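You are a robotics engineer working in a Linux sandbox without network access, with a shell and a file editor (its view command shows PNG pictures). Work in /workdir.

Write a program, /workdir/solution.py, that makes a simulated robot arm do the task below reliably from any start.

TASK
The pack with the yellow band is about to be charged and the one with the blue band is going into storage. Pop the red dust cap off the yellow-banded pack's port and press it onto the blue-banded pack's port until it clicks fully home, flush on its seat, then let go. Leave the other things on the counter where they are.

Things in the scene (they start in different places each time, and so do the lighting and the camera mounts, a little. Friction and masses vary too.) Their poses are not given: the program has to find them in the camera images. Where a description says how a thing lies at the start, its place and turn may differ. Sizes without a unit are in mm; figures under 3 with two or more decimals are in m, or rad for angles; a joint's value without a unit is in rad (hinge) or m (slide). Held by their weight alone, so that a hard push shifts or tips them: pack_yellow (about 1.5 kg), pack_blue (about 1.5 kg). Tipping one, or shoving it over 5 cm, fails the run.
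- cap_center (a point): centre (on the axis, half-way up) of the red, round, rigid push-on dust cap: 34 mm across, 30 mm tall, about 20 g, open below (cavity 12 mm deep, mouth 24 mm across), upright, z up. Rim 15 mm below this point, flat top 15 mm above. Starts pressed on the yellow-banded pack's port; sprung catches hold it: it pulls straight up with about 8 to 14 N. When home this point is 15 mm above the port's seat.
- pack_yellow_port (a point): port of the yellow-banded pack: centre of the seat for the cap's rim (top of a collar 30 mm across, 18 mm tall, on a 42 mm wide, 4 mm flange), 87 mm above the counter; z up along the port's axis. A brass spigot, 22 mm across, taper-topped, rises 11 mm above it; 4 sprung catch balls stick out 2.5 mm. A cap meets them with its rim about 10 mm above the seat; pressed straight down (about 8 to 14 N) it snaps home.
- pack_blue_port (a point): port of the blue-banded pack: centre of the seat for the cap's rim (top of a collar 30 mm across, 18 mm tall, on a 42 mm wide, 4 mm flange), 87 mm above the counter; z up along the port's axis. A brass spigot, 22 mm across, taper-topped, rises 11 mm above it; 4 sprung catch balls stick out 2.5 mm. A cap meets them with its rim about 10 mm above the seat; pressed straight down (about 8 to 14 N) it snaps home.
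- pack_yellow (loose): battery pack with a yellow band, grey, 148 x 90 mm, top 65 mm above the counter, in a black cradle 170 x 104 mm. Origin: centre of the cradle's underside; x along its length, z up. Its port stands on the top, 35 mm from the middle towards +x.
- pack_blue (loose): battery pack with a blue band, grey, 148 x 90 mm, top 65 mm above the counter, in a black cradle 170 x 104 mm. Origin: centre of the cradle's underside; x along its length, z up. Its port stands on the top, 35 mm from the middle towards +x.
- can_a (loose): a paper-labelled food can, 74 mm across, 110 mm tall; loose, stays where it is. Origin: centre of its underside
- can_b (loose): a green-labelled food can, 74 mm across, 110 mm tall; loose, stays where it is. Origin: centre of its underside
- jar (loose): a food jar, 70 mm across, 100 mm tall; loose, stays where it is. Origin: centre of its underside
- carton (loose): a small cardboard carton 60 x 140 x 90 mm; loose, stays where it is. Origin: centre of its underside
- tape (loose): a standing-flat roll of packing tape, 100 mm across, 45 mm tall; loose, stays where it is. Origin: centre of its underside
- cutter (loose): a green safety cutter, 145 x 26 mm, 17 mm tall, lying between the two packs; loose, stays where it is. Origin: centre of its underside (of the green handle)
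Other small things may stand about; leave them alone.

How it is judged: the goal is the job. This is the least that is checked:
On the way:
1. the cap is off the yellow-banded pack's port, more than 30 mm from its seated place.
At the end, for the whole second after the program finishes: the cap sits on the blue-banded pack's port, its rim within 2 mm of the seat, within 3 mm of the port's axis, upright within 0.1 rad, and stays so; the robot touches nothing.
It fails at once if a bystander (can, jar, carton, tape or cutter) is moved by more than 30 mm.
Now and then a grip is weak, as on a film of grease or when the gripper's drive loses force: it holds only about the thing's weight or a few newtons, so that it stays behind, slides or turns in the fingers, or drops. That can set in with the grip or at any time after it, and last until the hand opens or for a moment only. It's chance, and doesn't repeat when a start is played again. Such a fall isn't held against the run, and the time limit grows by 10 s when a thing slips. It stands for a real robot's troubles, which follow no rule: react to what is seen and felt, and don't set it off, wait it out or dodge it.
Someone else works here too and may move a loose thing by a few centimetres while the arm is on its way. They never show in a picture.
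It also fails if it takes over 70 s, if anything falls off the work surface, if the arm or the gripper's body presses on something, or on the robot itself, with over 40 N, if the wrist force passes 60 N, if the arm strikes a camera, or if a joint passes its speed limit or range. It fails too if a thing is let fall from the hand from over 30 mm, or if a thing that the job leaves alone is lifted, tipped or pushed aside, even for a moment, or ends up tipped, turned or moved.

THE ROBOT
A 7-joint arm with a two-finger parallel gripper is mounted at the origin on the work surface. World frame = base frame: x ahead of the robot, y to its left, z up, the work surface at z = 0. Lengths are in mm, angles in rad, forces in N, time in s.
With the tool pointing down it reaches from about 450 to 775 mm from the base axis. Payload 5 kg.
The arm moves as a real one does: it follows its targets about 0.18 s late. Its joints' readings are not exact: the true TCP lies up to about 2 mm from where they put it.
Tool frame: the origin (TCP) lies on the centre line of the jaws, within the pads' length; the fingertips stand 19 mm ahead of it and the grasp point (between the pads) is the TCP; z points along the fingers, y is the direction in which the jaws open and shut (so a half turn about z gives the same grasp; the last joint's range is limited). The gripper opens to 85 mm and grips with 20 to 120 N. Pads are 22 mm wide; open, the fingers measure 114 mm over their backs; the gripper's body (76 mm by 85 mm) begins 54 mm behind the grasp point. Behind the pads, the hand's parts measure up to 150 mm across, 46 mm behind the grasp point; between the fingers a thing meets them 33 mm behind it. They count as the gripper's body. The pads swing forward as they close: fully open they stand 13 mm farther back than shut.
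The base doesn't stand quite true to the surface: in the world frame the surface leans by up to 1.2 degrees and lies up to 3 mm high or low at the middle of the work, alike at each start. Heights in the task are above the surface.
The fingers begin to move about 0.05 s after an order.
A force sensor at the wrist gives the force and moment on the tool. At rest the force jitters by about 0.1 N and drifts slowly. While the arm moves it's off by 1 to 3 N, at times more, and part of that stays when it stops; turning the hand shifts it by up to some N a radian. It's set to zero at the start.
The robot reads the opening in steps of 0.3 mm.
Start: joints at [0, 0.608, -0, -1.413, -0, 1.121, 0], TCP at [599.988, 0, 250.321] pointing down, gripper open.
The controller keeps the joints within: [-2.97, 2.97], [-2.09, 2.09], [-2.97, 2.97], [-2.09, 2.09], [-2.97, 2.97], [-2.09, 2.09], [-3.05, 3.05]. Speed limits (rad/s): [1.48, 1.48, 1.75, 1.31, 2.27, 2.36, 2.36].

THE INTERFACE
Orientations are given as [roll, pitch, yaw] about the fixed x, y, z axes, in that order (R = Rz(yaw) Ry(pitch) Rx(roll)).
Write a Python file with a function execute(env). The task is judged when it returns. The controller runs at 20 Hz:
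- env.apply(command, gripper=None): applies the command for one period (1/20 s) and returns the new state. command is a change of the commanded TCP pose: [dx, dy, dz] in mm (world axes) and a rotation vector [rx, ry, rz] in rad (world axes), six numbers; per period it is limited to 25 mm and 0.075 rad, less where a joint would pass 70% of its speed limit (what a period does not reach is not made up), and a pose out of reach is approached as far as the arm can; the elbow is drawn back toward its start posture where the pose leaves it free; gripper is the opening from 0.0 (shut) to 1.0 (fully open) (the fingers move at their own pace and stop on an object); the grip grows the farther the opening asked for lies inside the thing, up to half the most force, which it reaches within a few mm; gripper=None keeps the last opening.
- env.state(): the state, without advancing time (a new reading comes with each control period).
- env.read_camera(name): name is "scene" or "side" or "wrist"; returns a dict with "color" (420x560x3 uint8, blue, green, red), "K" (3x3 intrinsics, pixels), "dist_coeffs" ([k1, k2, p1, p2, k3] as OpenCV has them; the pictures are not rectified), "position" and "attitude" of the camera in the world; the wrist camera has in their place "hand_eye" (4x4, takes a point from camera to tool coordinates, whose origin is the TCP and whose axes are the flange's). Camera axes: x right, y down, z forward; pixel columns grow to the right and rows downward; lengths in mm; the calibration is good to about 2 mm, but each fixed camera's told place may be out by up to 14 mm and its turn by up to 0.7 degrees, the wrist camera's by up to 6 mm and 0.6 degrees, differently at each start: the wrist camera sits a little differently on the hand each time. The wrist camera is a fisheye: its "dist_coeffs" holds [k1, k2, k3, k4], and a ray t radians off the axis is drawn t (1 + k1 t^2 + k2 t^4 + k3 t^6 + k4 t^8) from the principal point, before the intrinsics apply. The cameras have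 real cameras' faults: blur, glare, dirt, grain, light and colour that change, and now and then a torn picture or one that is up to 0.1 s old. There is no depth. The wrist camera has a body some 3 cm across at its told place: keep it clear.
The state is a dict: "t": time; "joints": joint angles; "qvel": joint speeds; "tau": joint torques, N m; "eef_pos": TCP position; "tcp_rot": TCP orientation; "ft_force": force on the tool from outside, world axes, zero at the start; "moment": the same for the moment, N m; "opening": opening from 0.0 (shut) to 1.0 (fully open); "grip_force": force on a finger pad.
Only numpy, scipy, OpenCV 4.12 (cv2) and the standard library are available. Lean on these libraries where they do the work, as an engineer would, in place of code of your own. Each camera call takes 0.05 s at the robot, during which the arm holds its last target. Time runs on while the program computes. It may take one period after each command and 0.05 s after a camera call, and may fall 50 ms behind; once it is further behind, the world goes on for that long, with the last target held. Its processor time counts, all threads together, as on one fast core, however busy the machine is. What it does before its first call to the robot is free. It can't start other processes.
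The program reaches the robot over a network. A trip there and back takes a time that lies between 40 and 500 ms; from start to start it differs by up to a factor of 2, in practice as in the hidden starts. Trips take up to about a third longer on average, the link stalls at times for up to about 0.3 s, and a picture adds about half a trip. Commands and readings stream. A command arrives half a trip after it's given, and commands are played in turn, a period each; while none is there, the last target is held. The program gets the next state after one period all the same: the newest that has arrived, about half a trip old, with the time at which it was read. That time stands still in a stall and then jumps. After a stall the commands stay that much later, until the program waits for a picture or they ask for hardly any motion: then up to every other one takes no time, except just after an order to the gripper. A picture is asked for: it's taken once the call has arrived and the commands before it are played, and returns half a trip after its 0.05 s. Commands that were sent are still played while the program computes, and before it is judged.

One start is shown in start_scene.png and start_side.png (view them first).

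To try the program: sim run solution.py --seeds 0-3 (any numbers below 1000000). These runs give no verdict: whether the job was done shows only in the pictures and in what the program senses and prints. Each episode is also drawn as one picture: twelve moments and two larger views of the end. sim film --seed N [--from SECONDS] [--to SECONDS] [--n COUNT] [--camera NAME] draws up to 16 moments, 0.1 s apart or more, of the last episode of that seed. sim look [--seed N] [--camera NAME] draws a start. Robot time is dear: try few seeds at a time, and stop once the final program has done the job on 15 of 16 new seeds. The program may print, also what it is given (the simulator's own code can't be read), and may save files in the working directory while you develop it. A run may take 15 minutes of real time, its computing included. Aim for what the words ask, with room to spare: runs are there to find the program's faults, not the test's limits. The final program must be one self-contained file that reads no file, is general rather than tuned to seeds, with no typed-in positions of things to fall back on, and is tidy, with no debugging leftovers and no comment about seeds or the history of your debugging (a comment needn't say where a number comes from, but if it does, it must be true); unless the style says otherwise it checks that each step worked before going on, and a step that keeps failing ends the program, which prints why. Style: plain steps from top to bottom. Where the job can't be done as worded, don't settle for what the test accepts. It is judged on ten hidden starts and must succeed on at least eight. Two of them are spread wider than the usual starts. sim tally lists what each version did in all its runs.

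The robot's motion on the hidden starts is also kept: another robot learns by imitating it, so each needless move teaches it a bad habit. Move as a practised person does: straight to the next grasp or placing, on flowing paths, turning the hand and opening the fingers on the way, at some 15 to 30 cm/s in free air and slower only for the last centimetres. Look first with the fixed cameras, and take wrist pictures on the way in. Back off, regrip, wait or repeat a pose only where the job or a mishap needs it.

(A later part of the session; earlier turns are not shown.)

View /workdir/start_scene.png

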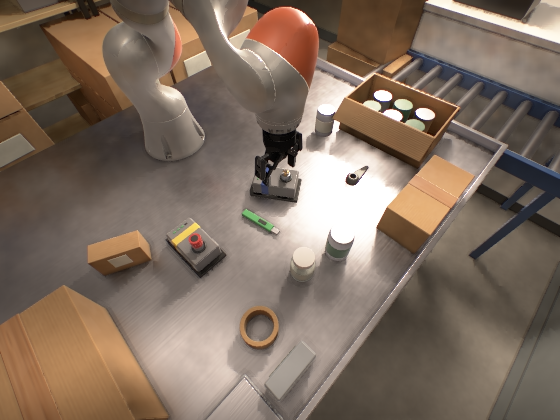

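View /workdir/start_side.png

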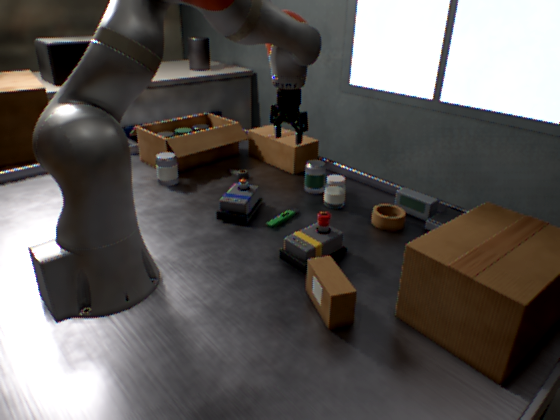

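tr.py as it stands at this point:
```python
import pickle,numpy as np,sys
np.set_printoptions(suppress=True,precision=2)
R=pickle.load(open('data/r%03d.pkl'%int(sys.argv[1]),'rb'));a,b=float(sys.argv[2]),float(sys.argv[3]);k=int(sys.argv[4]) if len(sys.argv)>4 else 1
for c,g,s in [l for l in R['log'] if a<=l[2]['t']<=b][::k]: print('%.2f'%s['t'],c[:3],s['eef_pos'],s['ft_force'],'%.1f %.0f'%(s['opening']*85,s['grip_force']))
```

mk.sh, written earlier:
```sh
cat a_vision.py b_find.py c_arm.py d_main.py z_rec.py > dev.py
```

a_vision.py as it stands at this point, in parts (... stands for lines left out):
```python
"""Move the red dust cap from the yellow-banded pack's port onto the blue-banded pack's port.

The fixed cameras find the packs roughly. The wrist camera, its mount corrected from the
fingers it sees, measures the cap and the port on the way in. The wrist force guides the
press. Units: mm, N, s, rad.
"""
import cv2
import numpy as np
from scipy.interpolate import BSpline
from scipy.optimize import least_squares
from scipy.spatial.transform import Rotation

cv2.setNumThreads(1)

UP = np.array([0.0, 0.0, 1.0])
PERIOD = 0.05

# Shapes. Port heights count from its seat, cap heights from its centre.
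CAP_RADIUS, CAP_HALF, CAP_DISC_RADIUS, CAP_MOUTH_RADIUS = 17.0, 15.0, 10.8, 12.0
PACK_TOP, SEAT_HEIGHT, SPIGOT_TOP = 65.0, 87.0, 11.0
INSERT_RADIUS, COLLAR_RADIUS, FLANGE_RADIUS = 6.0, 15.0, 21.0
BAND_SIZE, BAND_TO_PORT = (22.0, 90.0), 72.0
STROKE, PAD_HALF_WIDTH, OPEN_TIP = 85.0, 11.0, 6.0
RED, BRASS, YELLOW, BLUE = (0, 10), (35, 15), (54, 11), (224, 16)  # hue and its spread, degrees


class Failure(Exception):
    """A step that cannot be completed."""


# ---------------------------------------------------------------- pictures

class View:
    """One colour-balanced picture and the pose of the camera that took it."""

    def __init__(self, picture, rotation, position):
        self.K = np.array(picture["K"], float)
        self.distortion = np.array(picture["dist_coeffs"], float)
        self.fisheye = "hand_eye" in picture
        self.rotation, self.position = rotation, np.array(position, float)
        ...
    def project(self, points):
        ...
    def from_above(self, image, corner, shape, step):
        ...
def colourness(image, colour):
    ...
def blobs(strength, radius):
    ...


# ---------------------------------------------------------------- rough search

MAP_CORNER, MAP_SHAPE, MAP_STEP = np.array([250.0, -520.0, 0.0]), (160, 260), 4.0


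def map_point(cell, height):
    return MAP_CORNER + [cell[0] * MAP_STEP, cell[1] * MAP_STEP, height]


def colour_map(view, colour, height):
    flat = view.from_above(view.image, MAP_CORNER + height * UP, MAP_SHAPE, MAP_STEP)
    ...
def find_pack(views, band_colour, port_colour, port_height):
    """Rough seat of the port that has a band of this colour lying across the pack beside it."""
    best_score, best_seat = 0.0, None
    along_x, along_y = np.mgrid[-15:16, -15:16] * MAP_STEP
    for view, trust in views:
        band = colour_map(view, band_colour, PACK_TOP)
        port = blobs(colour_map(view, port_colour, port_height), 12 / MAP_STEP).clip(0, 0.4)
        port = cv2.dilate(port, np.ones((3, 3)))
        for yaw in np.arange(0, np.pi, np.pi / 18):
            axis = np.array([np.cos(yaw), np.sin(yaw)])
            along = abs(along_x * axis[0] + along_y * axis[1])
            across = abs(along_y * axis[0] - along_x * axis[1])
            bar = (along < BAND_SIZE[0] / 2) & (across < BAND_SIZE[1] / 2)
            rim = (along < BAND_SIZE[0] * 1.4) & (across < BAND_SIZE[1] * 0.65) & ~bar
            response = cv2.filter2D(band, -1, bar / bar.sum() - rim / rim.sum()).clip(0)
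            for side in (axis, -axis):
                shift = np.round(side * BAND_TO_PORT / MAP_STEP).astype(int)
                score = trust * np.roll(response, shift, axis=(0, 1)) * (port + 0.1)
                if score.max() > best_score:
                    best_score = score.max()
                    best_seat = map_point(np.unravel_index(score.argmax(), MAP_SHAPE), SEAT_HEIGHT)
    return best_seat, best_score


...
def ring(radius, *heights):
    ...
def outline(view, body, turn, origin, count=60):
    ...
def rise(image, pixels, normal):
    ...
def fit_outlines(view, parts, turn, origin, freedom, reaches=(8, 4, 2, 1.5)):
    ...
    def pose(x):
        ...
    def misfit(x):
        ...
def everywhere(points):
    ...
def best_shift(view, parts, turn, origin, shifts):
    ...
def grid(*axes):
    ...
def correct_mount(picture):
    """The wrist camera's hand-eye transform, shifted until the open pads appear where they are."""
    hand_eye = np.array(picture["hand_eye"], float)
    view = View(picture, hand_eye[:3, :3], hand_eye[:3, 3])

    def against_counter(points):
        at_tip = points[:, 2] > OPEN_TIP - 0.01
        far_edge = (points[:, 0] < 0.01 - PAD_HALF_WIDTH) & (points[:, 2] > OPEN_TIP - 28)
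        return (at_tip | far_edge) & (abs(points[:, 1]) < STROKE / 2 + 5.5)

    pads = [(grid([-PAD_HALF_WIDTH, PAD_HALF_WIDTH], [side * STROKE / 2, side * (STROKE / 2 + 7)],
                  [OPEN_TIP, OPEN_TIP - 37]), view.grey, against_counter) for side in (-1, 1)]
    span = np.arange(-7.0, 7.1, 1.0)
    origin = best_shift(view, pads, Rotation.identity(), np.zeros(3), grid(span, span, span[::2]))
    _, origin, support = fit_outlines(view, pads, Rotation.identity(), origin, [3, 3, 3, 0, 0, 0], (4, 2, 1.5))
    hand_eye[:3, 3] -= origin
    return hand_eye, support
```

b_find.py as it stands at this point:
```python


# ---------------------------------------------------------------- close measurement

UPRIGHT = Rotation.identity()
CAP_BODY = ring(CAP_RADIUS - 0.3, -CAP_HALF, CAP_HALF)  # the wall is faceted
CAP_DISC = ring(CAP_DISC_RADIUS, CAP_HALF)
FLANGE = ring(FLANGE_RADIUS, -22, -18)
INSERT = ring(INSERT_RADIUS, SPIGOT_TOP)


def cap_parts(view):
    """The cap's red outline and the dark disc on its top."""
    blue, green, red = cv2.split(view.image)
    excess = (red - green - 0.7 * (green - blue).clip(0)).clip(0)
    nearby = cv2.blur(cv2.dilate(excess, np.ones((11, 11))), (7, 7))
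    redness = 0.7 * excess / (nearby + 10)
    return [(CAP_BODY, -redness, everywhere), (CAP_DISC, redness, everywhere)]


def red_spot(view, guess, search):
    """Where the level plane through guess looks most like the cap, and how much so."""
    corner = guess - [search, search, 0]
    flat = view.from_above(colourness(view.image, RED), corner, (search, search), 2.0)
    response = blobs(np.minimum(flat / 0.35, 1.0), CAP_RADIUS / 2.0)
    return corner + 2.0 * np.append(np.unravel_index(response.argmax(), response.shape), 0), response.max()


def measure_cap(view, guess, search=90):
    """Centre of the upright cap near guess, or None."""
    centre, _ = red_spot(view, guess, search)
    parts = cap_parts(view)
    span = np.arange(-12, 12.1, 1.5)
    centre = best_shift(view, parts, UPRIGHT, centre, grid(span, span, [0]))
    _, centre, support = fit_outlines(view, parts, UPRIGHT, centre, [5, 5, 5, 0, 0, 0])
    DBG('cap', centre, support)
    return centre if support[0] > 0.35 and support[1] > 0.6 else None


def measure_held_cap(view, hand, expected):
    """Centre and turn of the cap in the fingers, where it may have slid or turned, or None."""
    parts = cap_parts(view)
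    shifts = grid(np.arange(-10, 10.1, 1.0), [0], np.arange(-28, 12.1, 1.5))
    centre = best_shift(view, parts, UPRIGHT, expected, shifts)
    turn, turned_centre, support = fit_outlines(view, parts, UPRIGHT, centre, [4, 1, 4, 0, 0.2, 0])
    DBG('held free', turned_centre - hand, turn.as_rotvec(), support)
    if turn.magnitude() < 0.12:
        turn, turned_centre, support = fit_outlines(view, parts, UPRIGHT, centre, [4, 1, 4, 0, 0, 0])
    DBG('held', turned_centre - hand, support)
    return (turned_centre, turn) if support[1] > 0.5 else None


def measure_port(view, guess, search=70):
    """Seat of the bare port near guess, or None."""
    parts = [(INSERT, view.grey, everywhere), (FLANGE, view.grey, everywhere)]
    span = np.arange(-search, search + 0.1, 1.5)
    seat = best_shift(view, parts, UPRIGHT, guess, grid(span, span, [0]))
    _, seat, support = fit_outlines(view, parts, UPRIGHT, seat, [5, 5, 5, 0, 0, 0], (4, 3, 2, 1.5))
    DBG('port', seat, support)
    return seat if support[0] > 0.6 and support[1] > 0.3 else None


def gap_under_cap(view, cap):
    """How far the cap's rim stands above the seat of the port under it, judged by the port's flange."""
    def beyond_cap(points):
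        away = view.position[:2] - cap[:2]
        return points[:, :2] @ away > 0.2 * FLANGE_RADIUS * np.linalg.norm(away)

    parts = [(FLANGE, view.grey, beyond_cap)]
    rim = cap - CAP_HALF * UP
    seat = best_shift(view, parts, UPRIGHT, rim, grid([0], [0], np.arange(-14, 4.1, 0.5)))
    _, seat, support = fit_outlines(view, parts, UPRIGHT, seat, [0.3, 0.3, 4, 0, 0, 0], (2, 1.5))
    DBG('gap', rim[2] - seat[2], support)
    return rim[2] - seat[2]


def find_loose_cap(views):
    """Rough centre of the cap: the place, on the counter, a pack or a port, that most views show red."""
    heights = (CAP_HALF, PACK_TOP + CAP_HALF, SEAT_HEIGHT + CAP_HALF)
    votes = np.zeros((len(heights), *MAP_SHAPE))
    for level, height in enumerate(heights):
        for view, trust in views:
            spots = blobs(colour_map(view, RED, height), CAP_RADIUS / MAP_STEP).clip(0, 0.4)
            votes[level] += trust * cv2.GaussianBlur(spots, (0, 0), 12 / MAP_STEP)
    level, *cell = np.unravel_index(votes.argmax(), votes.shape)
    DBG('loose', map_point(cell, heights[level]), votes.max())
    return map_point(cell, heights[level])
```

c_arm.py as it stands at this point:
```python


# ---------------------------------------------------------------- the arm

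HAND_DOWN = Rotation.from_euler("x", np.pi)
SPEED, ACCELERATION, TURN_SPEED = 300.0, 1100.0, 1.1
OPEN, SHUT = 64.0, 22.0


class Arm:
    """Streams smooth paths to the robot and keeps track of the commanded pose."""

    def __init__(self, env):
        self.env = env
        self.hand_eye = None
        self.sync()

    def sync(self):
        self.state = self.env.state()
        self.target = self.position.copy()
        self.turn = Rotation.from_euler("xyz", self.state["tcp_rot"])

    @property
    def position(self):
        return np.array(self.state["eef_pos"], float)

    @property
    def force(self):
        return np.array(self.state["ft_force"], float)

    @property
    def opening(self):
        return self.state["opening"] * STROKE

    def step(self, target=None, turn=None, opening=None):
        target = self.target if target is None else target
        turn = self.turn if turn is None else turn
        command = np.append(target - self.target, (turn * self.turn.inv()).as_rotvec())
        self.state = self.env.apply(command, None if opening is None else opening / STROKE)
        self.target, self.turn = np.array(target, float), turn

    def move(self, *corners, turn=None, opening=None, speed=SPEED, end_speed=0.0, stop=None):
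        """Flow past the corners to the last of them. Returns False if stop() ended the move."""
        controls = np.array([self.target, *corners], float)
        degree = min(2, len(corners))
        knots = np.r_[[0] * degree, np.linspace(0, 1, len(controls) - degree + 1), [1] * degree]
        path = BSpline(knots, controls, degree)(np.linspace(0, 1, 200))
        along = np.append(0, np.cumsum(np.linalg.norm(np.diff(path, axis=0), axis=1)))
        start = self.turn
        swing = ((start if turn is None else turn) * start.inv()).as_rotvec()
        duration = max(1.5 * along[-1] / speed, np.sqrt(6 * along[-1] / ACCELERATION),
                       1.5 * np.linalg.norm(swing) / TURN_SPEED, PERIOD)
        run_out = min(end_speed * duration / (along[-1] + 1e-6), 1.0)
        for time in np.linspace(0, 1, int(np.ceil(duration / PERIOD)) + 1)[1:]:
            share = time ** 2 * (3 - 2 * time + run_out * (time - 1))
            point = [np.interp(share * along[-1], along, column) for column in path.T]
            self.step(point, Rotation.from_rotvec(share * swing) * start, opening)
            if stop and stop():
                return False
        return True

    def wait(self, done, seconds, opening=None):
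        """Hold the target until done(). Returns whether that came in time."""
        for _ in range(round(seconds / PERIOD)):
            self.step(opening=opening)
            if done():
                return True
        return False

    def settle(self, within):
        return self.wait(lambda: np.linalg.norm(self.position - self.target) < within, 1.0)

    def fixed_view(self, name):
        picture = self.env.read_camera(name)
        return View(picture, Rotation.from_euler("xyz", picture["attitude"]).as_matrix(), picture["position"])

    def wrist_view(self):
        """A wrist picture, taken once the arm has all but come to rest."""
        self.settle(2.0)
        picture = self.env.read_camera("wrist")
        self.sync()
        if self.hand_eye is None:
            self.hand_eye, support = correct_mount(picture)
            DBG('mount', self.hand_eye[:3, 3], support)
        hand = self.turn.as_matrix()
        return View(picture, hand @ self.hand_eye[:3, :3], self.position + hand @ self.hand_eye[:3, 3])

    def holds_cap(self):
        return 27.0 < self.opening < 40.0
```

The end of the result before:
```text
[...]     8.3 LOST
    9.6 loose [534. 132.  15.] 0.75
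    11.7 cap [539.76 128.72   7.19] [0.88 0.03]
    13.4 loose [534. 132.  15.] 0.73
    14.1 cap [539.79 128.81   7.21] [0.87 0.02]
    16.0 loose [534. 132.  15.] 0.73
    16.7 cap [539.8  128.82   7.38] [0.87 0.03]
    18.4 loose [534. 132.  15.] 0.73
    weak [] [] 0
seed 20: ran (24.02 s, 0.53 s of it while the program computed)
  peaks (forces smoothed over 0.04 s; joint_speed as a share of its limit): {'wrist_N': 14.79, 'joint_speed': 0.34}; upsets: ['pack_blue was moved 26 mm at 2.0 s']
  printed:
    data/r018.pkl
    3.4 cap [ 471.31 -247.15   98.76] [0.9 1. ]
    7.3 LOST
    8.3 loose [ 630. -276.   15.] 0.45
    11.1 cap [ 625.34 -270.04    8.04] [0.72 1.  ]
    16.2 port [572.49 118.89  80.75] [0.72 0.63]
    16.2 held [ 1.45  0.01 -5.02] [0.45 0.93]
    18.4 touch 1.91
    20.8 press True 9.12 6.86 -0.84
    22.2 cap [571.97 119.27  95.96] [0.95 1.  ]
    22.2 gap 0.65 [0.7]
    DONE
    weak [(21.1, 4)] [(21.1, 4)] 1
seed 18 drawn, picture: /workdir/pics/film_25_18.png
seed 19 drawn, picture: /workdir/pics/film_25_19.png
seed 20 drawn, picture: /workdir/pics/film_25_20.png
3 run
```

```bash
cd /workdir; python3 tr.py 17 6.3 8.3 2; python3 tr.py 17 7.15 7.25; python3 -c "
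import pickle,cv2,numpy as np
def W(k): return [p['color'] for n,p,s in pickle.load(open('data/r%03d.pkl'%k,'rb'))['pics'] if n=='wrist']
a,b,c=W(17),W(19),W(18)
z=cv2.resize(b[3][120:260,230:416],(560,420),interpolation=cv2.INTER_CUBIC)
cv2.imwrite('v.png',np.vstack([np.hstack([a[-1],b[2],b[3]]),np.hstack([z,c[2],c[3]])]))"
```

View /workdir/v.png

View /workdir/pics/film_25_18.png

```text
6.34 [-4.74 12.43  0.  ] [ 595.62 -138.62  104.99] [-1.   -0.33 -1.27] 32.4 61
6.47 [-5.04 13.24  0.  ] [ 595.24 -137.47  119.99] [-0.43 -0.19 -0.97] 32.4 61
6.56 [-5.23 13.73  0.  ] [ 594.23 -134.56  134.94] [ 0.7  -1.63 -0.51] 32.4 61
6.66 [-5.29 13.89  0.  ] [ 591.13 -125.79  151.46] [ 1.44 -2.65  2.49] 32.4 61
6.72 [-5.23 13.73  0.  ] [ 587.85 -116.72  158.01] [ 1.49 -1.48  2.44] 32.4 61
6.81 [-5.04 13.24  0.  ] [580.9  -97.92 163.44] [0.89 0.82 0.46] 32.4 61
6.94 [-4.74 12.43  0.  ] [568.63 -65.06 166.15] [ 0.14 -1.42 -0.4 ] 32.4 61
7.02 [-4.3  11.29  0.  ] [561.15 -45.12 166.65] [-1.85 -0.85 -1.52] 32.4 61
7.14 [-3.75  9.83  0.  ] [548.25 -11.04 166.94] [-0.78  0.33 -0.59] 32.4 61
7.20 [-3.06  8.05  0.  ] [542.2    4.86 166.99] [-0.52  0.98  0.88] 35.3 0
7.33 [-2.26  5.93  0.  ] [529.86  37.   167.03] [-0.18 -2.47 -1.21] 35.9 0
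7.43 [-1.33  3.5   0.  ] [519.63  63.59 167.02] [0.23 0.77 0.74] 35.9 0
7.53 [-0.28  0.74  0.  ] [510.81  86.45 167.02] [-0.49 -0.17  0.82] 35.3 0
7.65 [0. 0. 0.] [501.71 109.85 167.01] [0.8  0.46 0.66] 22.2 0
7.77 [0. 0. 0.] [494.35 128.66 167.01] [ 0.56  0.73 -1.05] 22.0 0
7.83 [0. 0. 0.] [491.47 136.01 167.02] [-0.01 -0.01 -0.32] 22.0 0
7.91 [0. 0. 0.] [488.35 143.78 167.  ] [ 0.34 -0.09  0.11] 22.0 0
8.04 [0. 0. 0.] [485.95 149.7  167.  ] [-0.   -0.02  0.16] 22.0 0
7.16 [-3.42  8.98  0.  ] [546.52  -6.48 166.96] [-0.64  0.69 -0.02] 32.4 61
7.20 [-3.06  8.05  0.  ] [542.2    4.86 166.99] [-0.52  0.98  0.88] 35.3 0
7.25 [-2.68  7.03  0.  ] [537.17  18.02 167.01] [-1.66 -1.36  0.2 ] 35.9 0
```

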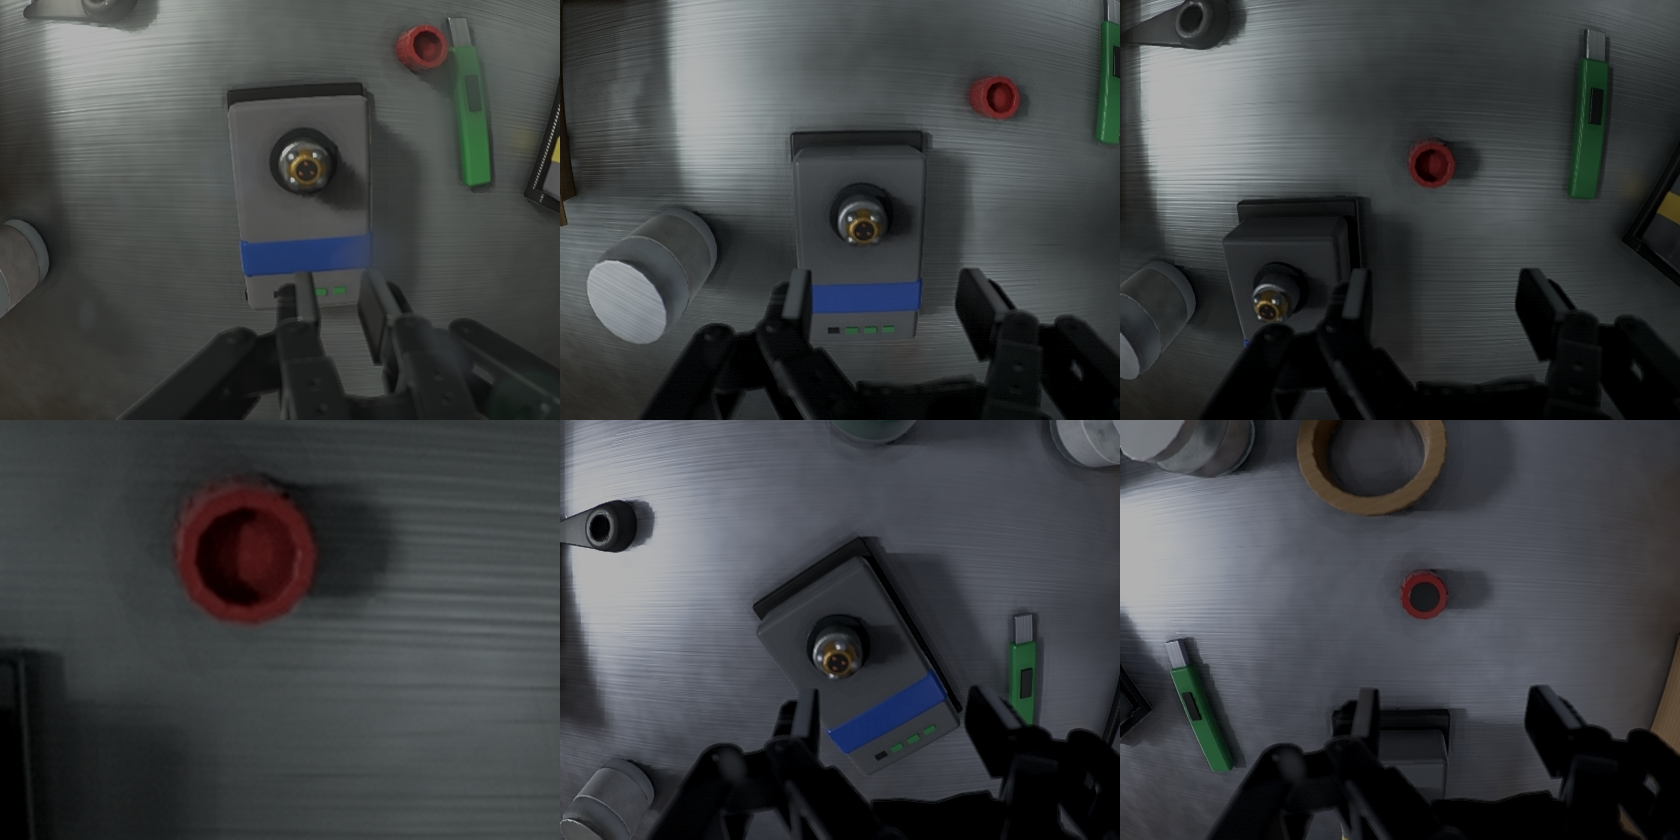

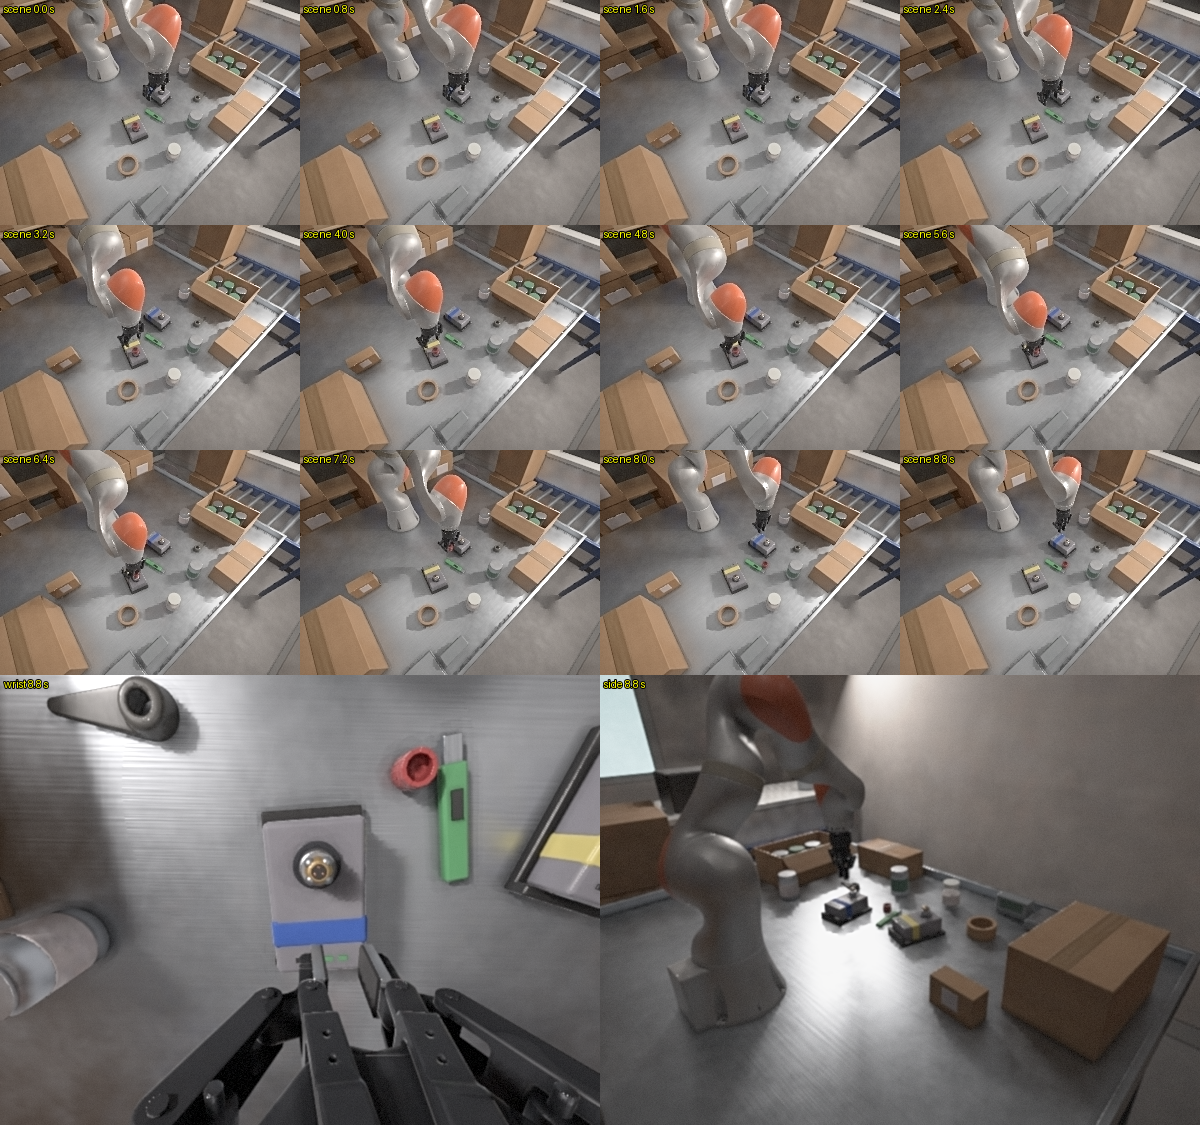

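```bash
cd /workdir; python3 - <<'E'
s=open('a_vision.py').read()
s=s.replace('''    """Rough seat of the port that has a band of this colour lying across the pack beside it."""
    best_score, best_seat = 0.0, None
''','''    """Rough seat of the port beside a band of this colour, and the direction from band to port."""
    best_score, best = 0.03, None
''').replace('''                    best_seat = map_point(np.unravel_index(score.argmax(), MAP_SHAPE), SEAT_HEIGHT)
    return best_seat, best_score
''','''                    best = map_point(np.unravel_index(score.argmax(), MAP_SHAPE), SEAT_HEIGHT), np.append(side, 0)
    if best is None:
        raise Failure("a pack is not to be seen in any camera")
    return best


def find_loose_cap(views):
    """Rough centre of the cap: the place on the counter, a pack or a port that most views show red."""
    heights = (CAP_HALF, PACK_TOP + CAP_HALF, SEAT_HEIGHT + CAP_HALF)
    votes = np.zeros((len(heights), *MAP_SHAPE))
    for level, height in enumerate(heights):
        for view, trust in views:
            spots = blobs(colour_map(view, RED, height), CAP_RADIUS / MAP_STEP).clip(0, 0.4)
            votes[level] += trust * cv2.GaussianBlur(spots, (0, 0), 12 / MAP_STEP)
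    level, *cell = np.unravel_index(votes.argmax(), votes.shape)
    DBG('loose', map_point(cell, heights[level]), votes.max())
    if votes.max() < 0.08:
        raise Failure("the cap is not to be seen in any camera")
    return map_point(cell, heights[level])
''').replace('''CAP_RADIUS, CAP_HALF, CAP_DISC_RADIUS, CAP_MOUTH_RADIUS = 17.0, 15.0, 10.8, 12.0''','''CAP_RADIUS, CAP_HALF, CAP_DISC_RADIUS = 17.0, 15.0, 10.8''').replace("INSERT_RADIUS, COLLAR_RADIUS, FLANGE_RADIUS = 6.0, 15.0, 21.0","INSERT_RADIUS, FLANGE_RADIUS = 6.0, 21.0")
s=s.replace('''def map_point(''','''def map_point(''')
s=s.replace('''"""Move the red''','''"""Move the red''').replace('''press. Units: mm, N, s, rad.''','''press. A cap that stays behind, slides or falls is found and taken again, and stood upright
first if it has toppled. Units: mm, N, s, rad.''')
s=s.replace('''

# ---------------------------------------------------------------- pictures
''','''

def heading(yaw):
    return np.array([np.cos(yaw), np.sin(yaw), 0.0])


def bearing(vector):
    return np.arctan2(vector[1], vector[0])


def wrap(angle):
    return (angle + np.pi) % (2 * np.pi) - np.pi


def level_distance(a, b):
    return np.linalg.norm((a - b)[:2])


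# ---------------------------------------------------------------- pictures
''')
s=s.replace('''    _, origin, support = fit_outlines(view, pads, Rotation.identity(), origin, [3, 3, 3, 0, 0, 0], (4, 2, 1.5))
    hand_eye[:3, 3] -= origin
    return hand_eye, support
''','''    _, origin, support = fit_outlines(view, pads, UPRIGHT, origin, [3, 3, 3, 0, 0, 0], (4, 2, 1.5))
    hand_eye[:3, 3] -= origin
    DBG('mount', hand_eye[:3, 3], support)
    return hand_eye if np.mean(support) > 0.4 else None
''').replace("best_shift(view, pads, Rotation.identity(),","best_shift(view, pads, UPRIGHT,").replace("PERIOD = 0.05\n","UPRIGHT = Rotation.identity()\nPERIOD = 0.05\n")
s=s.replace('''"""The wrist camera's hand-eye transform, shifted until the open pads appear where they are."""''','''"""The hand-eye transform, shifted until the open pads appear where they are, or None."""''')
open('a_vision.py','w').write(s)
E
cat > b_find.py <<'E'


# ---------------------------------------------------------------- close measurement

CAP_BODY = ring(CAP_RADIUS - 0.3, -CAP_HALF, CAP_HALF)  # the wall is faceted
CAP_DISC = ring(CAP_DISC_RADIUS, CAP_HALF)
FLANGE = ring(FLANGE_RADIUS, -22, -18)
INSERT = ring(INSERT_RADIUS, SPIGOT_TOP)


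def cap_parts(view):
    """The cap's red outline and the dark disc on its top."""
    blue, green, red = cv2.split(view.image)
    excess = (red - green - 0.7 * (green - blue).clip(0)).clip(0)
    nearby = cv2.blur(cv2.dilate(excess, np.ones((11, 11))), (7, 7))
    redness = 0.7 * excess / (nearby + 10)
    return [(CAP_BODY, -redness, everywhere), (CAP_DISC, redness, everywhere)]


def measure_cap(view, guess):
    """Centre and axis of the cap near guess, or None. A lying cap's axis may be the wrong way round."""
    corner = guess - [90, 90, 0]
    flat = view.from_above(colourness(view.image, RED), corner, (90, 90), 2.0)
    spots = blobs(np.minimum(flat / 0.35, 1.0), CAP_RADIUS / 2.0)
    spot = corner + 2.0 * np.append(np.unravel_index(spots.argmax(), spots.shape), 0)
    parts = cap_parts(view)
    span = np.arange(-12, 12.1, 1.5)
    shifts = grid(span, span, [0])

    centre = best_shift(view, parts, UPRIGHT, spot, shifts)
    _, centre, support = fit_outlines(view, parts, UPRIGHT, centre, [5, 5, 5, 0, 0, 0])
    DBG('cap', centre, support)
    if support[0] > 0.45 and support[1] > 0.6:
        return centre, UP

    fits = []
    lying = [Rotation.from_euler("yz", [np.pi / 2, yaw]) for yaw in np.arange(0, np.pi, np.pi / 6)]
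    for turn in [Rotation.from_euler("y", np.pi), *lying]:
        centre = best_shift(view, parts[:1], turn, spot, shifts)
        fits.append(fit_outlines(view, parts[:1], turn, centre, [5, 5, 5, 0, 0, 0.3]))
        DBG('  fit', fits[-1][0].apply(UP), fits[-1][1], fits[-1][2])
    turn, centre, support = max(fits, key=lambda fit: fit[2])
    return (centre, turn.apply(UP)) if support[0] > 0.55 else None


def shows_disc(view, centre, axis):
    """Whether this end of the cap, which faces the camera, bears the dark disc and not the red cavity."""
    across = np.cross(axis, UP)
    face = centre + CAP_HALF * axis + np.outer(np.linspace(-6, 6, 7), across)
    flank = centre + CAP_RADIUS * UP + np.outer(np.linspace(-8, 8, 7), axis)
    red = colourness(view.image, RED)
    face_red, flank_red = [cv2.remap(red, view.project(points)[None].astype(np.float32), None,
                                     cv2.INTER_LINEAR).mean() for points in (face, flank)]
    DBG('disc', face_red, flank_red)
    return face_red < 0.45 * flank_red


def clearest_yaw(view, cap):
    """The hand's yaw that puts the fingers down where the picture shows least beside the cap."""
    flat = view.from_above(view.image, cap - [70, 70, CAP_HALF], (71, 71), 2.0)
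    flat = cv2.GaussianBlur(np.log(flat + 15), (0, 0), 1.0)
    clutter = np.hypot(*np.gradient(flat, axis=(0, 1))).max(axis=2)
    x, y = np.mgrid[-35:36, -35:36] * 2.0

    def cost(yaw):
        ahead, aside = abs(x * np.cos(yaw) + y * np.sin(yaw)), abs(y * np.cos(yaw) - x * np.sin(yaw))
        footprint = (ahead < 18) & (aside > 23) & (aside < 66)
        return np.average(clutter[footprint], weights=80 - aside[footprint]) + 0.002 * abs(yaw)

    return min(np.radians(np.arange(-90, 91, 10)), key=cost)


def measure_held_cap(view, hand):
    """Centre and pitch of the cap in the fingers, where it may have slid or turned, or None."""
    parts = cap_parts(view)
    shifts = grid(np.arange(-10, 10.1, 1.0), [-1.5, 0, 1.5], np.arange(-26, 16.1, 1.5))
    start = best_shift(view, parts, UPRIGHT, hand, shifts)
    turn, centre, support = fit_outlines(view, parts, UPRIGHT, start, [4, 1, 4, 0, 0.2, 0])
    if turn.magnitude() < 0.1:
        turn, centre, support = fit_outlines(view, parts, UPRIGHT, start, [4, 1, 4, 0, 0, 0])
    DBG('held', centre - hand, turn.as_rotvec()[1], support)
    return (centre, turn.as_rotvec()[1]) if support[0] > 0.2 and support[1] > 0.5 else None


def measure_port(view, guess):
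    """Seat of the bare port near guess, or None."""
    parts = [(INSERT, view.grey, everywhere), (FLANGE, view.grey, everywhere)]
    span = np.arange(-70, 70.1, 1.5)
    seat = best_shift(view, parts, UPRIGHT, guess, grid(span, span, [0]))
    _, seat, support = fit_outlines(view, parts, UPRIGHT, seat, [5, 5, 5, 0, 0, 0], (4, 3, 2, 1.5))
    DBG('port', seat, support)
    return seat if min(support) > 0.35 and sum(support) > 1.1 and abs(seat[2] - SEAT_HEIGHT) < 18 else None


def gap_under_cap(view, cap):
    """How far the cap's rim stands above the seat of the port under it, judged by the port's flange."""
    def towards_camera(points):
        way = view.position[:2] - cap[:2]
        return points[:, :2] @ way > 0.2 * FLANGE_RADIUS * np.linalg.norm(way)

    parts = [(FLANGE, view.grey, towards_camera)]
    rim = cap - CAP_HALF * UP
    seat = best_shift(view, parts, UPRIGHT, rim, grid([0], [0], np.arange(-14, 4.1, 0.5)))
    _, seat, support = fit_outlines(view, parts, UPRIGHT, seat, [0.3, 0.3, 4, 0, 0, 0], (2, 1.5))
    DBG('gap', rim[2] - seat[2], support)
    return rim[2] - seat[2]
E
cat > c_arm.py <<'E'


# ---------------------------------------------------------------- the arm

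SPEED, ACCELERATION, TURN_SPEED = 300.0, 1100.0, 1.1
OPEN, AJAR, SHUT = 64.0, 48.0, 22.0
FIRM_GRIP = 30.0


def hand_turn(yaw, tilt):
    """The hand pointing down, tilted about its closing axis (camera side down), then yawed."""
    return Rotation.from_euler("xyz", [np.pi, tilt, yaw])


class Arm:
    """Streams smooth paths to the robot and keeps track of the commanded pose."""

    def __init__(self, env):
        self.env = env
        self.hand_eye = None
        self.angles = np.zeros(2)
        self.sync()

    def sync(self):
        """Take the measured pose as the commanded one: what a period did not reach is never made up."""
        self.state = self.env.state()
        self.target = self.position
        self.turn = Rotation.from_euler("xyz", self.state["tcp_rot"])

    @property
    def position(self):
        return np.array(self.state["eef_pos"], float)

    @property
    def push(self):
        return self.state["ft_force"][2]

    @property
    def opening(self):
        return self.state["opening"] * STROKE

    def grips_firmly(self):
        return self.state["grip_force"] > FIRM_GRIP

    def is_empty(self):
        return self.opening < 27.0

    def step(self, target=None, opening=None):
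        target = self.target if target is None else np.array(target, float)
        turn = hand_turn(*self.angles)
        command = np.append(target - self.target, (turn * self.turn.inv()).as_rotvec())
        self.state = self.env.apply(command, None if opening is None else opening / STROKE)
        self.target, self.turn = target, turn

    def move(self, *corners, angles=None, opening=None, speed=SPEED, end_speed=0.0, stop=None):
        """Flow past the corners to the last of them, turning to angles (yaw, tilt) on the way.

        Returns False if stop() ended the move.
        """
        controls = np.array([self.target, *corners], float)
        degree = min(2, len(corners))
        knots = np.r_[[0] * degree, np.linspace(0, 1, len(controls) - degree + 1), [1] * degree]
        path = BSpline(knots, controls, degree)(np.linspace(0, 1, 200))
        along = np.append(0, np.cumsum(np.linalg.norm(np.diff(path, axis=0), axis=1)))
        start = self.angles
        swing = np.zeros(2) if angles is None else np.array(angles) - start
        duration = max(1.5 * along[-1] / speed, np.sqrt(6 * along[-1] / ACCELERATION),
                       1.5 * (abs(swing[0]) + 2 * abs(swing[1])) / TURN_SPEED, PERIOD)
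        run_out = min(end_speed * duration / (along[-1] + 1e-6), 1.0)
        for time in np.linspace(0, 1, int(np.ceil(duration / PERIOD)) + 1)[1:]:
            share = time ** 2 * (3 - 2 * time + run_out * (time - 1))
            self.angles = start + share * swing
            self.step([np.interp(share * along[-1], along, column) for column in path.T], opening)
            if stop and stop():
                return False
        return True

    def creep(self, lead):
        """One period downwards, at most lead below the last reading.

        Readings come late and the arm is stiff, so it is the lead that bounds the force of a contact.
        """
        height = np.clip(self.position[2] - lead, self.target[2] - 0.4, self.target[2])
        self.step(np.append(self.target[:2], height))

    def ease(self):
        """Take the load off a contact below."""
        self.step(np.append(self.target[:2], self.position[2] + 0.3))

    def wait(self, seconds, until=None, opening=None):
        """Hold the target. Returns True as soon as until() does."""
        for _ in range(round(seconds / PERIOD)):
            self.step(opening=opening)
            if until and until():
                return True
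        return False

    def settle(self):
        self.wait(1.0, lambda: np.linalg.norm(self.position - self.target) < 2.0)

    def fixed_view(self, name):
        picture = self.env.read_camera(name)
        return View(picture, Rotation.from_euler("xyz", picture["attitude"]).as_matrix(), picture["position"])

    def wrist_view(self):
        """A wrist picture, taken once the arm has all but come to rest. The first one calibrates the mount."""
        self.settle()
        for _ in range(3):
            picture = self.env.read_camera("wrist")
            self.sync()
            if self.hand_eye is None:
                self.hand_eye = correct_mount(picture)
            if self.hand_eye is not None:
                hand = self.turn.as_matrix()
                return View(picture, hand @ self.hand_eye[:3, :3], self.position + hand @ self.hand_eye[:3, 3])
        raise Failure("the wrist camera does not show the fingers")
E
cat > d_main.py <<'E'


# ---------------------------------------------------------------- the steps

TRAVEL_HEIGHT = 160.0
REACH = (405.0, 785.0)
PICK_TILT, PUT_TILT = np.radians(10), np.radians(-60)
SEATED_GAP = 4.5  # a cap that has not passed the catches stands about 10 mm up


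def look_around(arm):
    """A picture from each camera, with how far each is trusted."""
    return [(arm.fixed_view("scene"), 0.95), (arm.fixed_view("side"), 0.5), (arm.wrist_view(), 1.0)]


def at_travel_height(point):
    return np.append(point[:2], max(point[2], TRAVEL_HEIGHT))


def view_point(cap):
    """Where the wrist camera looks from on the way in: just short of the cap's place, and above it."""
    point = cap + [-25.0, 0.0, 65.0]
    point[:2] *= max(1.0, REACH[0] / np.linalg.norm(point[:2]))
    return at_travel_height(point)


def look_at_cap(arm, guess):
    """Go above the cap and measure it. Returns its centre, its axis and the picture."""
    for _ in range(3):
        if not REACH[0] < np.linalg.norm(guess[:2]) < REACH[1]:
            raise Failure("the cap is out of reach")
        if np.linalg.norm(arm.target - view_point(guess)) > 35 or arm.angles[1]:
            arm.move(view_point(guess), angles=(arm.angles[0], 0), opening=OPEN)
        view = arm.wrist_view()
        found = measure_cap(view, guess)
        if found and np.linalg.norm(found[0] - guess) < 60:
            return *found, view
        guess = found[0] if found else find_loose_cap(look_around(arm))
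    raise Failure("the cap cannot be made out from close by")


def close_on_cap(arm):
    """Shut the fingers, afresh if the grip comes out weak. Returns whether they hold firmly."""
    arm.wait(0.2)
    for _ in range(2):
        if arm.wait(1.2, arm.grips_firmly, SHUT):
            return True
        if arm.is_empty():
            break
        arm.wait(1.0, lambda: arm.opening > 37, AJAR)
    return False


def let_go(arm, opening=OPEN):
    """Open the fingers and draw the hand back and up."""
    arm.wait(1.0, lambda: arm.opening > 34.5, opening)
    back = -arm.turn.apply(UP)
    arm.move(arm.target + 30 * back, at_travel_height(arm.target + 30 * back + 30 * UP), angles=(arm.angles[0], 0))


def take_from_port(arm, cap):
    grip = cap - 2 * UP
    arm.move(grip + 42 * UP, grip, opening=OPEN)
    return close_on_cap(arm)


def take_loose(arm, cap, yaw, tilt):
    """Pick up a cap that stands or lies free, with the fingertips clear of what it rests on."""
    grip = cap - 8 * hand_turn(yaw, tilt).apply(UP)
    arm.move(at_travel_height(grip), angles=(yaw, tilt), opening=AJAR)
    arm.settle()
    arm.sync()
    unloaded = arm.push
    if not arm.move(grip + 50 * UP, grip, speed=150, stop=lambda: arm.push - unloaded > 8):
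        arm.move(at_travel_height(arm.target))
        raise Failure("something is in the way of the fingers beside the cap")
    return close_on_cap(arm) and arm.move(at_travel_height(grip), stop=arm.is_empty)


def take_toppled(arm, cap, axis):
    """Pick up a cap that is upside down or on its side, so that tilting the hand back rights it."""
    outward = bearing(cap)
    axis = axis * np.sign(axis @ heading(arm.angles[0]) or 1)
    yaw = arm.angles[0] + wrap(bearing(axis) - arm.angles[0])
    arm.move(at_travel_height(cap + 30 * axis), angles=(yaw, 0), opening=OPEN)
    view = arm.wrist_view()
    found = measure_cap(view, cap)
    if found and abs(found[1] @ axis) > 0.9:
        cap, axis = found[0], found[1] * np.sign(found[1] @ axis)
    top = axis if shows_disc(view, cap, axis) else -axis
    return take_loose(arm, cap, outward + np.clip(wrap(bearing(top) - outward), -2.9, 2.9), PICK_TILT)


def set_down(arm, seat, pack_axis, tilt):
    """Put the cap on the flat of the pack with this seat, the tilted wrist away from port and base."""
    spot = seat - 62 * pack_axis + (PACK_TOP - SEAT_HEIGHT + 20) * UP
    yaws = bearing(pack_axis) + np.radians(sorted(range(-100, 101, 10), key=abs))
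    roomy = [yaw for yaw in yaws if np.linalg.norm((spot + 280 * np.sin(tilt) * heading(yaw))[:2]) > 425]
    if not roomy:
        raise Failure("there is no room to turn the cap over")
    yaw = bearing(spot) + wrap(roomy[0] - bearing(spot))
    hand = spot - 8 * hand_turn(yaw, tilt).apply(UP)
    if not arm.move(at_travel_height(hand), angles=(yaw, tilt), stop=arm.is_empty):
        return None
    arm.settle()
    arm.sync()
    unloaded = arm.push
    arm.move(hand + 40 * UP, hand + 6 * UP, speed=150)
    arm.settle()
    for _ in range(200):
        if arm.push - unloaded > 3 or arm.position[2] < hand[2] - 6:
            break
        arm.creep(1.2)
    DBG('set down', arm.position - hand, arm.push - unloaded, arm.state['joints'])
    arm.ease()
    let_go(arm, AJAR)
    return spot


def carry(arm, port):
    """Straight up, then over to the view point at the port. Returns False if the cap is lost."""
    goal = view_point(port + CAP_HALF * UP)
    over = np.append(arm.target[:2], max(goal[2], arm.target[2]))
    bend = over + (goal - over) * min(0.5, 60 / (np.linalg.norm(goal - over) + 1e-6))
    return arm.move(over, bend, goal, angles=(0, 0), stop=arm.is_empty)


def press(arm, home, unloaded, lead):
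    """Press the cap through the catches onto its seat; home is the hand's expected height there.

    The catches resist and then give way some 4.5 mm above the seat, which is then felt for gently.
    Returns whether the cap clicked, and whether it then met a firm stop.
    """
    peak, clicked, lowest = 0.0, False, home + 3
    for _ in range(300):
        push, height = arm.push - unloaded, arm.position[2]
        if not clicked and push > max(3.0, 0.3 * peak):
            if peak == 0: DBG('touch', height - 8.7 - home)
            peak, home, lowest = max(peak, push), height - 4.4, height - 7.5
        elif peak > 5:
            clicked = True
        stopped = push > (6 if clicked else 20)
        if stopped or height < lowest or arm.is_empty():
            break
        arm.creep(np.clip(height - home - 0.3, 0.7, lead) if clicked else lead)
    DBG('press', clicked, peak, push, height - home)
    arm.ease()
    return clicked, stopped


def look_at_port(arm, guess, other_seat):
    """Measure the blue pack's port from the view point, searching anew if it is not there."""
    for _ in range(3):
        view = arm.wrist_view()
        seat = measure_port(view, guess)
        if seat is not None and level_distance(seat, other_seat) > 60:
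            return seat, view
        guess, _ = find_pack(look_around(arm), BLUE, BRASS, SEAT_HEIGHT + 6)
        arm.move(view_point(guess + CAP_HALF * UP))
    raise Failure("the blue pack's port cannot be made out from close by")


def put_on_port(arm, port, view, held):
    """Bring the held cap down on the port. Returns whether it is on the port, and whether it felt home."""
    centre, pitch = held
    unloaded, depth = arm.push, centre[2] - arm.position[2]
    home = port + CAP_HALF * UP + Rotation.from_euler("y", -pitch).apply(arm.position - centre)
    arm.move(home + 36 * UP, home + 13 * UP, angles=(0, -pitch), end_speed=8)
    clicked, stopped = press(arm, home[2], unloaded, lead=3.0)
    if clicked or stopped:
        return clicked, clicked and stopped
    held = measure_held_cap(arm.wrist_view(), arm.position)
    slid_up = held is not None and held[0][2] - arm.position[2] > depth + 2
    return slid_up or not arm.grips_firmly(), False


def find_lost_cap(arm, taken_from):
    """Where to look for a cap that has left the fingers."""
    DBG('LOST')
    if level_distance(arm.position, taken_from) < 60:
        return taken_from
    arm.move(at_travel_height(arm.target), angles=(arm.angles[0], 0), opening=OPEN)
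    return find_loose_cap(look_around(arm))


def move_cap(arm):
    # Find both packs from the start pose.
    views = look_around(arm)
    yellow_seat, yellow_axis = find_pack(views, YELLOW, RED, SEAT_HEIGHT + 21)
    port, _ = find_pack(views, BLUE, BRASS, SEAT_HEIGHT + 6)
    DBG('rough', yellow_seat, yellow_axis, port)

    # Measure the cap on the way in.
    cap, axis, view = look_at_cap(arm, yellow_seat + CAP_HALF * UP)
    yellow_seat = cap - CAP_HALF * UP

    # One round does the job; each mishap takes another, from wherever the cap is then.
    felt_home = False
    for _ in range(7):
        upright = axis[2] > 0.9
        on_blue = upright and level_distance(cap, port) < 6
        unloaded = arm.push

        # Take hold of the cap.
        if on_blue or (upright and level_distance(cap, yellow_seat) < 6):
            holding = take_from_port(arm, cap)
        elif abs(axis[2]) > 0.9:
            holding = take_loose(arm, cap, clearest_yaw(view, cap), 0 if upright else PICK_TILT)
        else:
            holding = take_toppled(arm, cap, axis)

        if not holding:
            let_go(arm)
        elif on_blue:
            # It rests on the catches: only the press is left to do.
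            _, felt_home = press(arm, arm.target[2] - 9.5, unloaded, lead=1.0)
            let_go(arm)
        elif not upright:
            # Turn it by most of a quarter turn; it topples the rest of the way when let go.
            spot = set_down(arm, yellow_seat, yellow_axis, PUT_TILT)
            cap = find_lost_cap(arm, cap) if spot is None else spot
        else:
            # Pull it off, carry it over, measure port and cap together, and press.
            for _ in range(3):
                if carry(arm, port):
                    port, view = look_at_port(arm, port, yellow_seat)
                if arm.is_empty():
                    cap = find_lost_cap(arm, cap)
                    break
                held = measure_held_cap(view, arm.position) or measure_held_cap(arm.wrist_view(), arm.position)
                if held is None:
                    spot = set_down(arm, yellow_seat, yellow_axis, 0.0)
                    cap = find_lost_cap(arm, cap) if spot is None else spot
                    break
                on_port, felt_home = put_on_port(arm, port, view, held)
                if on_port:
                    let_go(arm)
                    cap = port + CAP_HALF * UP
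                    break
            else:
                raise Failure("the cap does not go onto the blue pack's port")

        # See where the cap is now.
        cap, axis, view = look_at_cap(arm, cap)
        if felt_home and axis[2] > 0.9 and level_distance(cap, port) < 6 and gap_under_cap(view, cap) < SEATED_GAP:
            return
    raise Failure("the cap is still not home after several tries")


def execute(env):
    try:
        move_cap(Arm(env))
        print("Done: the cap is home on the blue pack's port.")
    except Failure as failure:
        print(f"Stopped: {failure}.")
E
sh mk.sh; cat dev.py z_drop.py > devdrop.py; sim run devdrop.py --seeds 18-19
```

```text
seed 18: stopped at 70.00 s: out of time (70.0 s, 1.3 s of it while the program computed)
  peaks (forces smoothed over 0.04 s; joint_speed as a share of its limit): {'wrist_N': 40.98, 'joint_speed': 0.56}; upsets: ['pack_blue was moved 35 mm at 7.1 s']
  printed:
    data/r020.pkl
    0.9 mount [  81.32  -24.48 -118.74] [0.84 0.6 ]
    0.9 rough [ 602. -140.   87.] [ 0.94 -0.34  0.  ] [510. 152.  87.]
    3.3 cap [ 595.77 -138.94   96.86] [0.93 1.  ]
    8.0 port [527.38 161.81  81.22] [0.93 0.6 ]
    8.0 LOST
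    9.7 loose [578.  80.  15.] 0.59
    11.6 cap [571.02  71.67  -6.75] [0.58 0.  ]
    11.6   fit [ 0. -0. -1.] [577.36  77.05  15.17] [0.45]
    11.6   fit [ 0.79 -0.62  0.  ] [574.94  73.56  11.51] [0.68]
    11.6   fit [0.65 0.76 0.  ] [573.92  75.33   5.49] [0.72]
    11.6   fit [0.65 0.76 0.  ] [573.97  75.33   5.45] [0.68]
    11.6   fit [0.58 0.81 0.  ] [575.13  75.57  10.89] [0.7]
    11.6   fit [-0.77  0.64  0.  ] [573.42  73.1    6.27] [0.75]
    11.6   fit [-0.77  0.64  0.  ] [573.22  72.92   5.05] [0.73]
    13.8 cap [570.56  79.    -6.8 ] [0.67 0.  ]
    13.8   fit [ 0.  0. -1.] [569.86  79.51  -7.6 ] [0.5]
    13.8   fit [ 0.91 -0.42  0.  ] [559.67  83.31 -31.07] [0.55]
    13.8   fit [0.64 0.77 0.  ] [574.84  77.49   9.42] [0.95]
    13.8   fit [0.64 0.77 0.  ] [574.42  77.77   8.13] [0.95]
    13.8   fit [0.57 0.82 0.  ] [578.77  74.95  19.97] [0.95]
    13.8   fit [-0.77  0.64  0.  ] [566.94  81.61 -12.54] [0.6]
    13.8   fit [-0.77  0.64  0.  ] [567.07  81.5  -12.63] [0.58]
    13.8 disc 0.27264526 0.55874854
    37.8 set down [ 0.19 -0.14 -1.48] 3.72 [ 0.55  0.97 -0.37 -1.99  1.57 -0.71 -0.26]
    41.6 cap [ 527.71 -106.27   60.79] [0.33 0.  ]
    41.6   fit [ 0.  0. -1.] [ 528.33 -107.19   60.5 ] [0.45]
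    41.6   fit [0.86 0.51 0.  ] [ 532.02 -108.73   76.59] [0.88]
    41.6   fit [0.85 0.52 0.  ] [ 531.87 -108.73   76.21] [0.7]
    41.6   fit [0.85 0.52 0.  ] [ 532.13 -108.94   77.01] [0.75]
    41.6   fit [-0.53  0.85  0.  ] [ 528.65 -107.76   66.61] [0.77]
    41.6   fit [-0.53  0.85  0.  ] [ 528.73 -107.91   67.03] [0.53]
    41.6   fit [-0.54  0.84  0.  ] [ 528.63 -107.69   66.92] [0.6]
    44.8 cap [ 534.07 -108.74   75.6 ] [0.58 0.  ]
    44.8   fit [ 0.  0. -1.] [ 532.5  -110.02   78.9 ] [0.63]
    44.8   fit [0.88 0.47 0.  ] [ 532.85 -109.04   77.41] [0.92]
    44.8   fit [0.87 0.5  0.  ] [ 532.99 -108.93   77.31] [0.83]
    44.8   fit [0.85 0.53 0.  ] [ 532.96 -109.27   77.59] [0.83]
    44.8   fit [-0.36  0.93  0.  ] [ 545.39 -101.42   64.54] [0.58]
    44.8   fit [-0.35  0.93  0.  ] [547.54 -99.12  59.05] [0.43]
    44.8   fit [-0.54  0.84  0.  ] [ 538.37 -107.81   78.25] [0.5]
    44.8 disc 1.013e-42 0.4059183
    59.6 set down [ 0.09 -0.12 -1.01] 3.34 [ 0.58  0.99 -0.39 -2.01  1.49 -0.73 -0.16]
    63.3 cap [ 535.24 -113.25   74.81] [0.82 1.  ]
    weak [(5.4, 6), (21.7, 18), (21.7, 18)] [(21.7, 18), (21.7, 18), (38.3, 0)] 4
seed 19: ran (49.71 s, 0.79 s of it while the program computed)
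  peaks (forces smoothed over 0.04 s; joint_speed as a share of its limit): {'wrist_N': 23.03, 'joint_speed': 0.52}
  printed:
    data/r020.pkl
    1.0 mount [  79.81  -20.39 -123.29] [0.88 0.84]
    1.0 rough [ 550. -160.   87.] [ 0.87 -0.5   0.  ] [474. 244.  87.]
    3.5 cap [ 552.42 -164.47   97.97] [0.88 1.  ]
    7.9 LOST
    9.1 loose [514. 104.  15.] 0.75
    11.2 cap [517.04 101.82  -6.56] [0.45 0.  ]
    11.2   fit [ 0. -0. -1.] [519.93 103.12   7.85] [0.58]
    11.2   fit [ 0.92 -0.39  0.  ] [518.37 101.63   1.46] [0.68]
    11.2   fit [0.39 0.92 0.  ] [518.06 103.29   3.85] [0.75]
    11.2   fit [0.4  0.92 0.  ] [517.45 102.7   -0.41] [0.82]
    11.2   fit [0.39 0.92 0.  ] [516.35 102.5   -3.78] [0.7]
    11.2   fit [-0.87  0.49  0.  ] [520.06 102.47  12.2 ] [0.7]
    11.2   fit [-0.93  0.37  0.  ] [518.7  101.88   3.44] [0.75]
    13.9 cap [519.35 108.42  14.44] [0.52 0.  ]
    13.9   fit [ 0.  0. -1.] [518.81 107.22  11.79] [0.62]
    13.9   fit [ 0.91 -0.41  0.  ] [516.04 102.91  11.36] [0.58]
    13.9   fit [0.43 0.9  0.  ] [519.07 108.13  14.22] [0.88]
    13.9   fit [0.36 0.93 0.  ] [519.46 107.74  13.56] [0.8]
    13.9   fit [0.36 0.93 0.  ] [519.41 107.6   13.19] [0.82]
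    13.9   fit [-0.89  0.46  0.  ] [516.04 103.31  11.51] [0.6]
    13.9   fit [-0.88  0.47  0.  ] [516.03  99.78   3.4 ] [0.62]
    13.9 disc 0.010576897 0.5550765
    30.9 set down [ 0.05 -0.02  2.6 ] 3.46 [ 1.04  1.33 -0.99 -1.99 -0.23  0.3   1.99]
    34.7 cap [ 496.13 -128.25   75.56] [0.83 1.  ]
    41.4 port [457.19 236.3   82.75] [0.98 0.57]
    41.4 held [-1.63  0.02 -7.64] 0.0 [0.5  0.98]
    43.3 touch 5.26
    45.7 press True 9.03 6.62 -0.14
    47.6 cap [457.79 236.34  96.85] [0.97 1.  ]
    47.6 gap -2.28 [0.78]
    Done: the cap is home on the blue pack's port.
    weak [(5.6, 6), (42.4, 8), (42.4, 3)] [(42.4, 8), (42.4, 3), (42.5, 2)] 4
seed 18 drawn, picture: /workdir/pics/film_27_18.png
seed 19 drawn, picture: /workdir/pics/film_27_19.png
2 run
```

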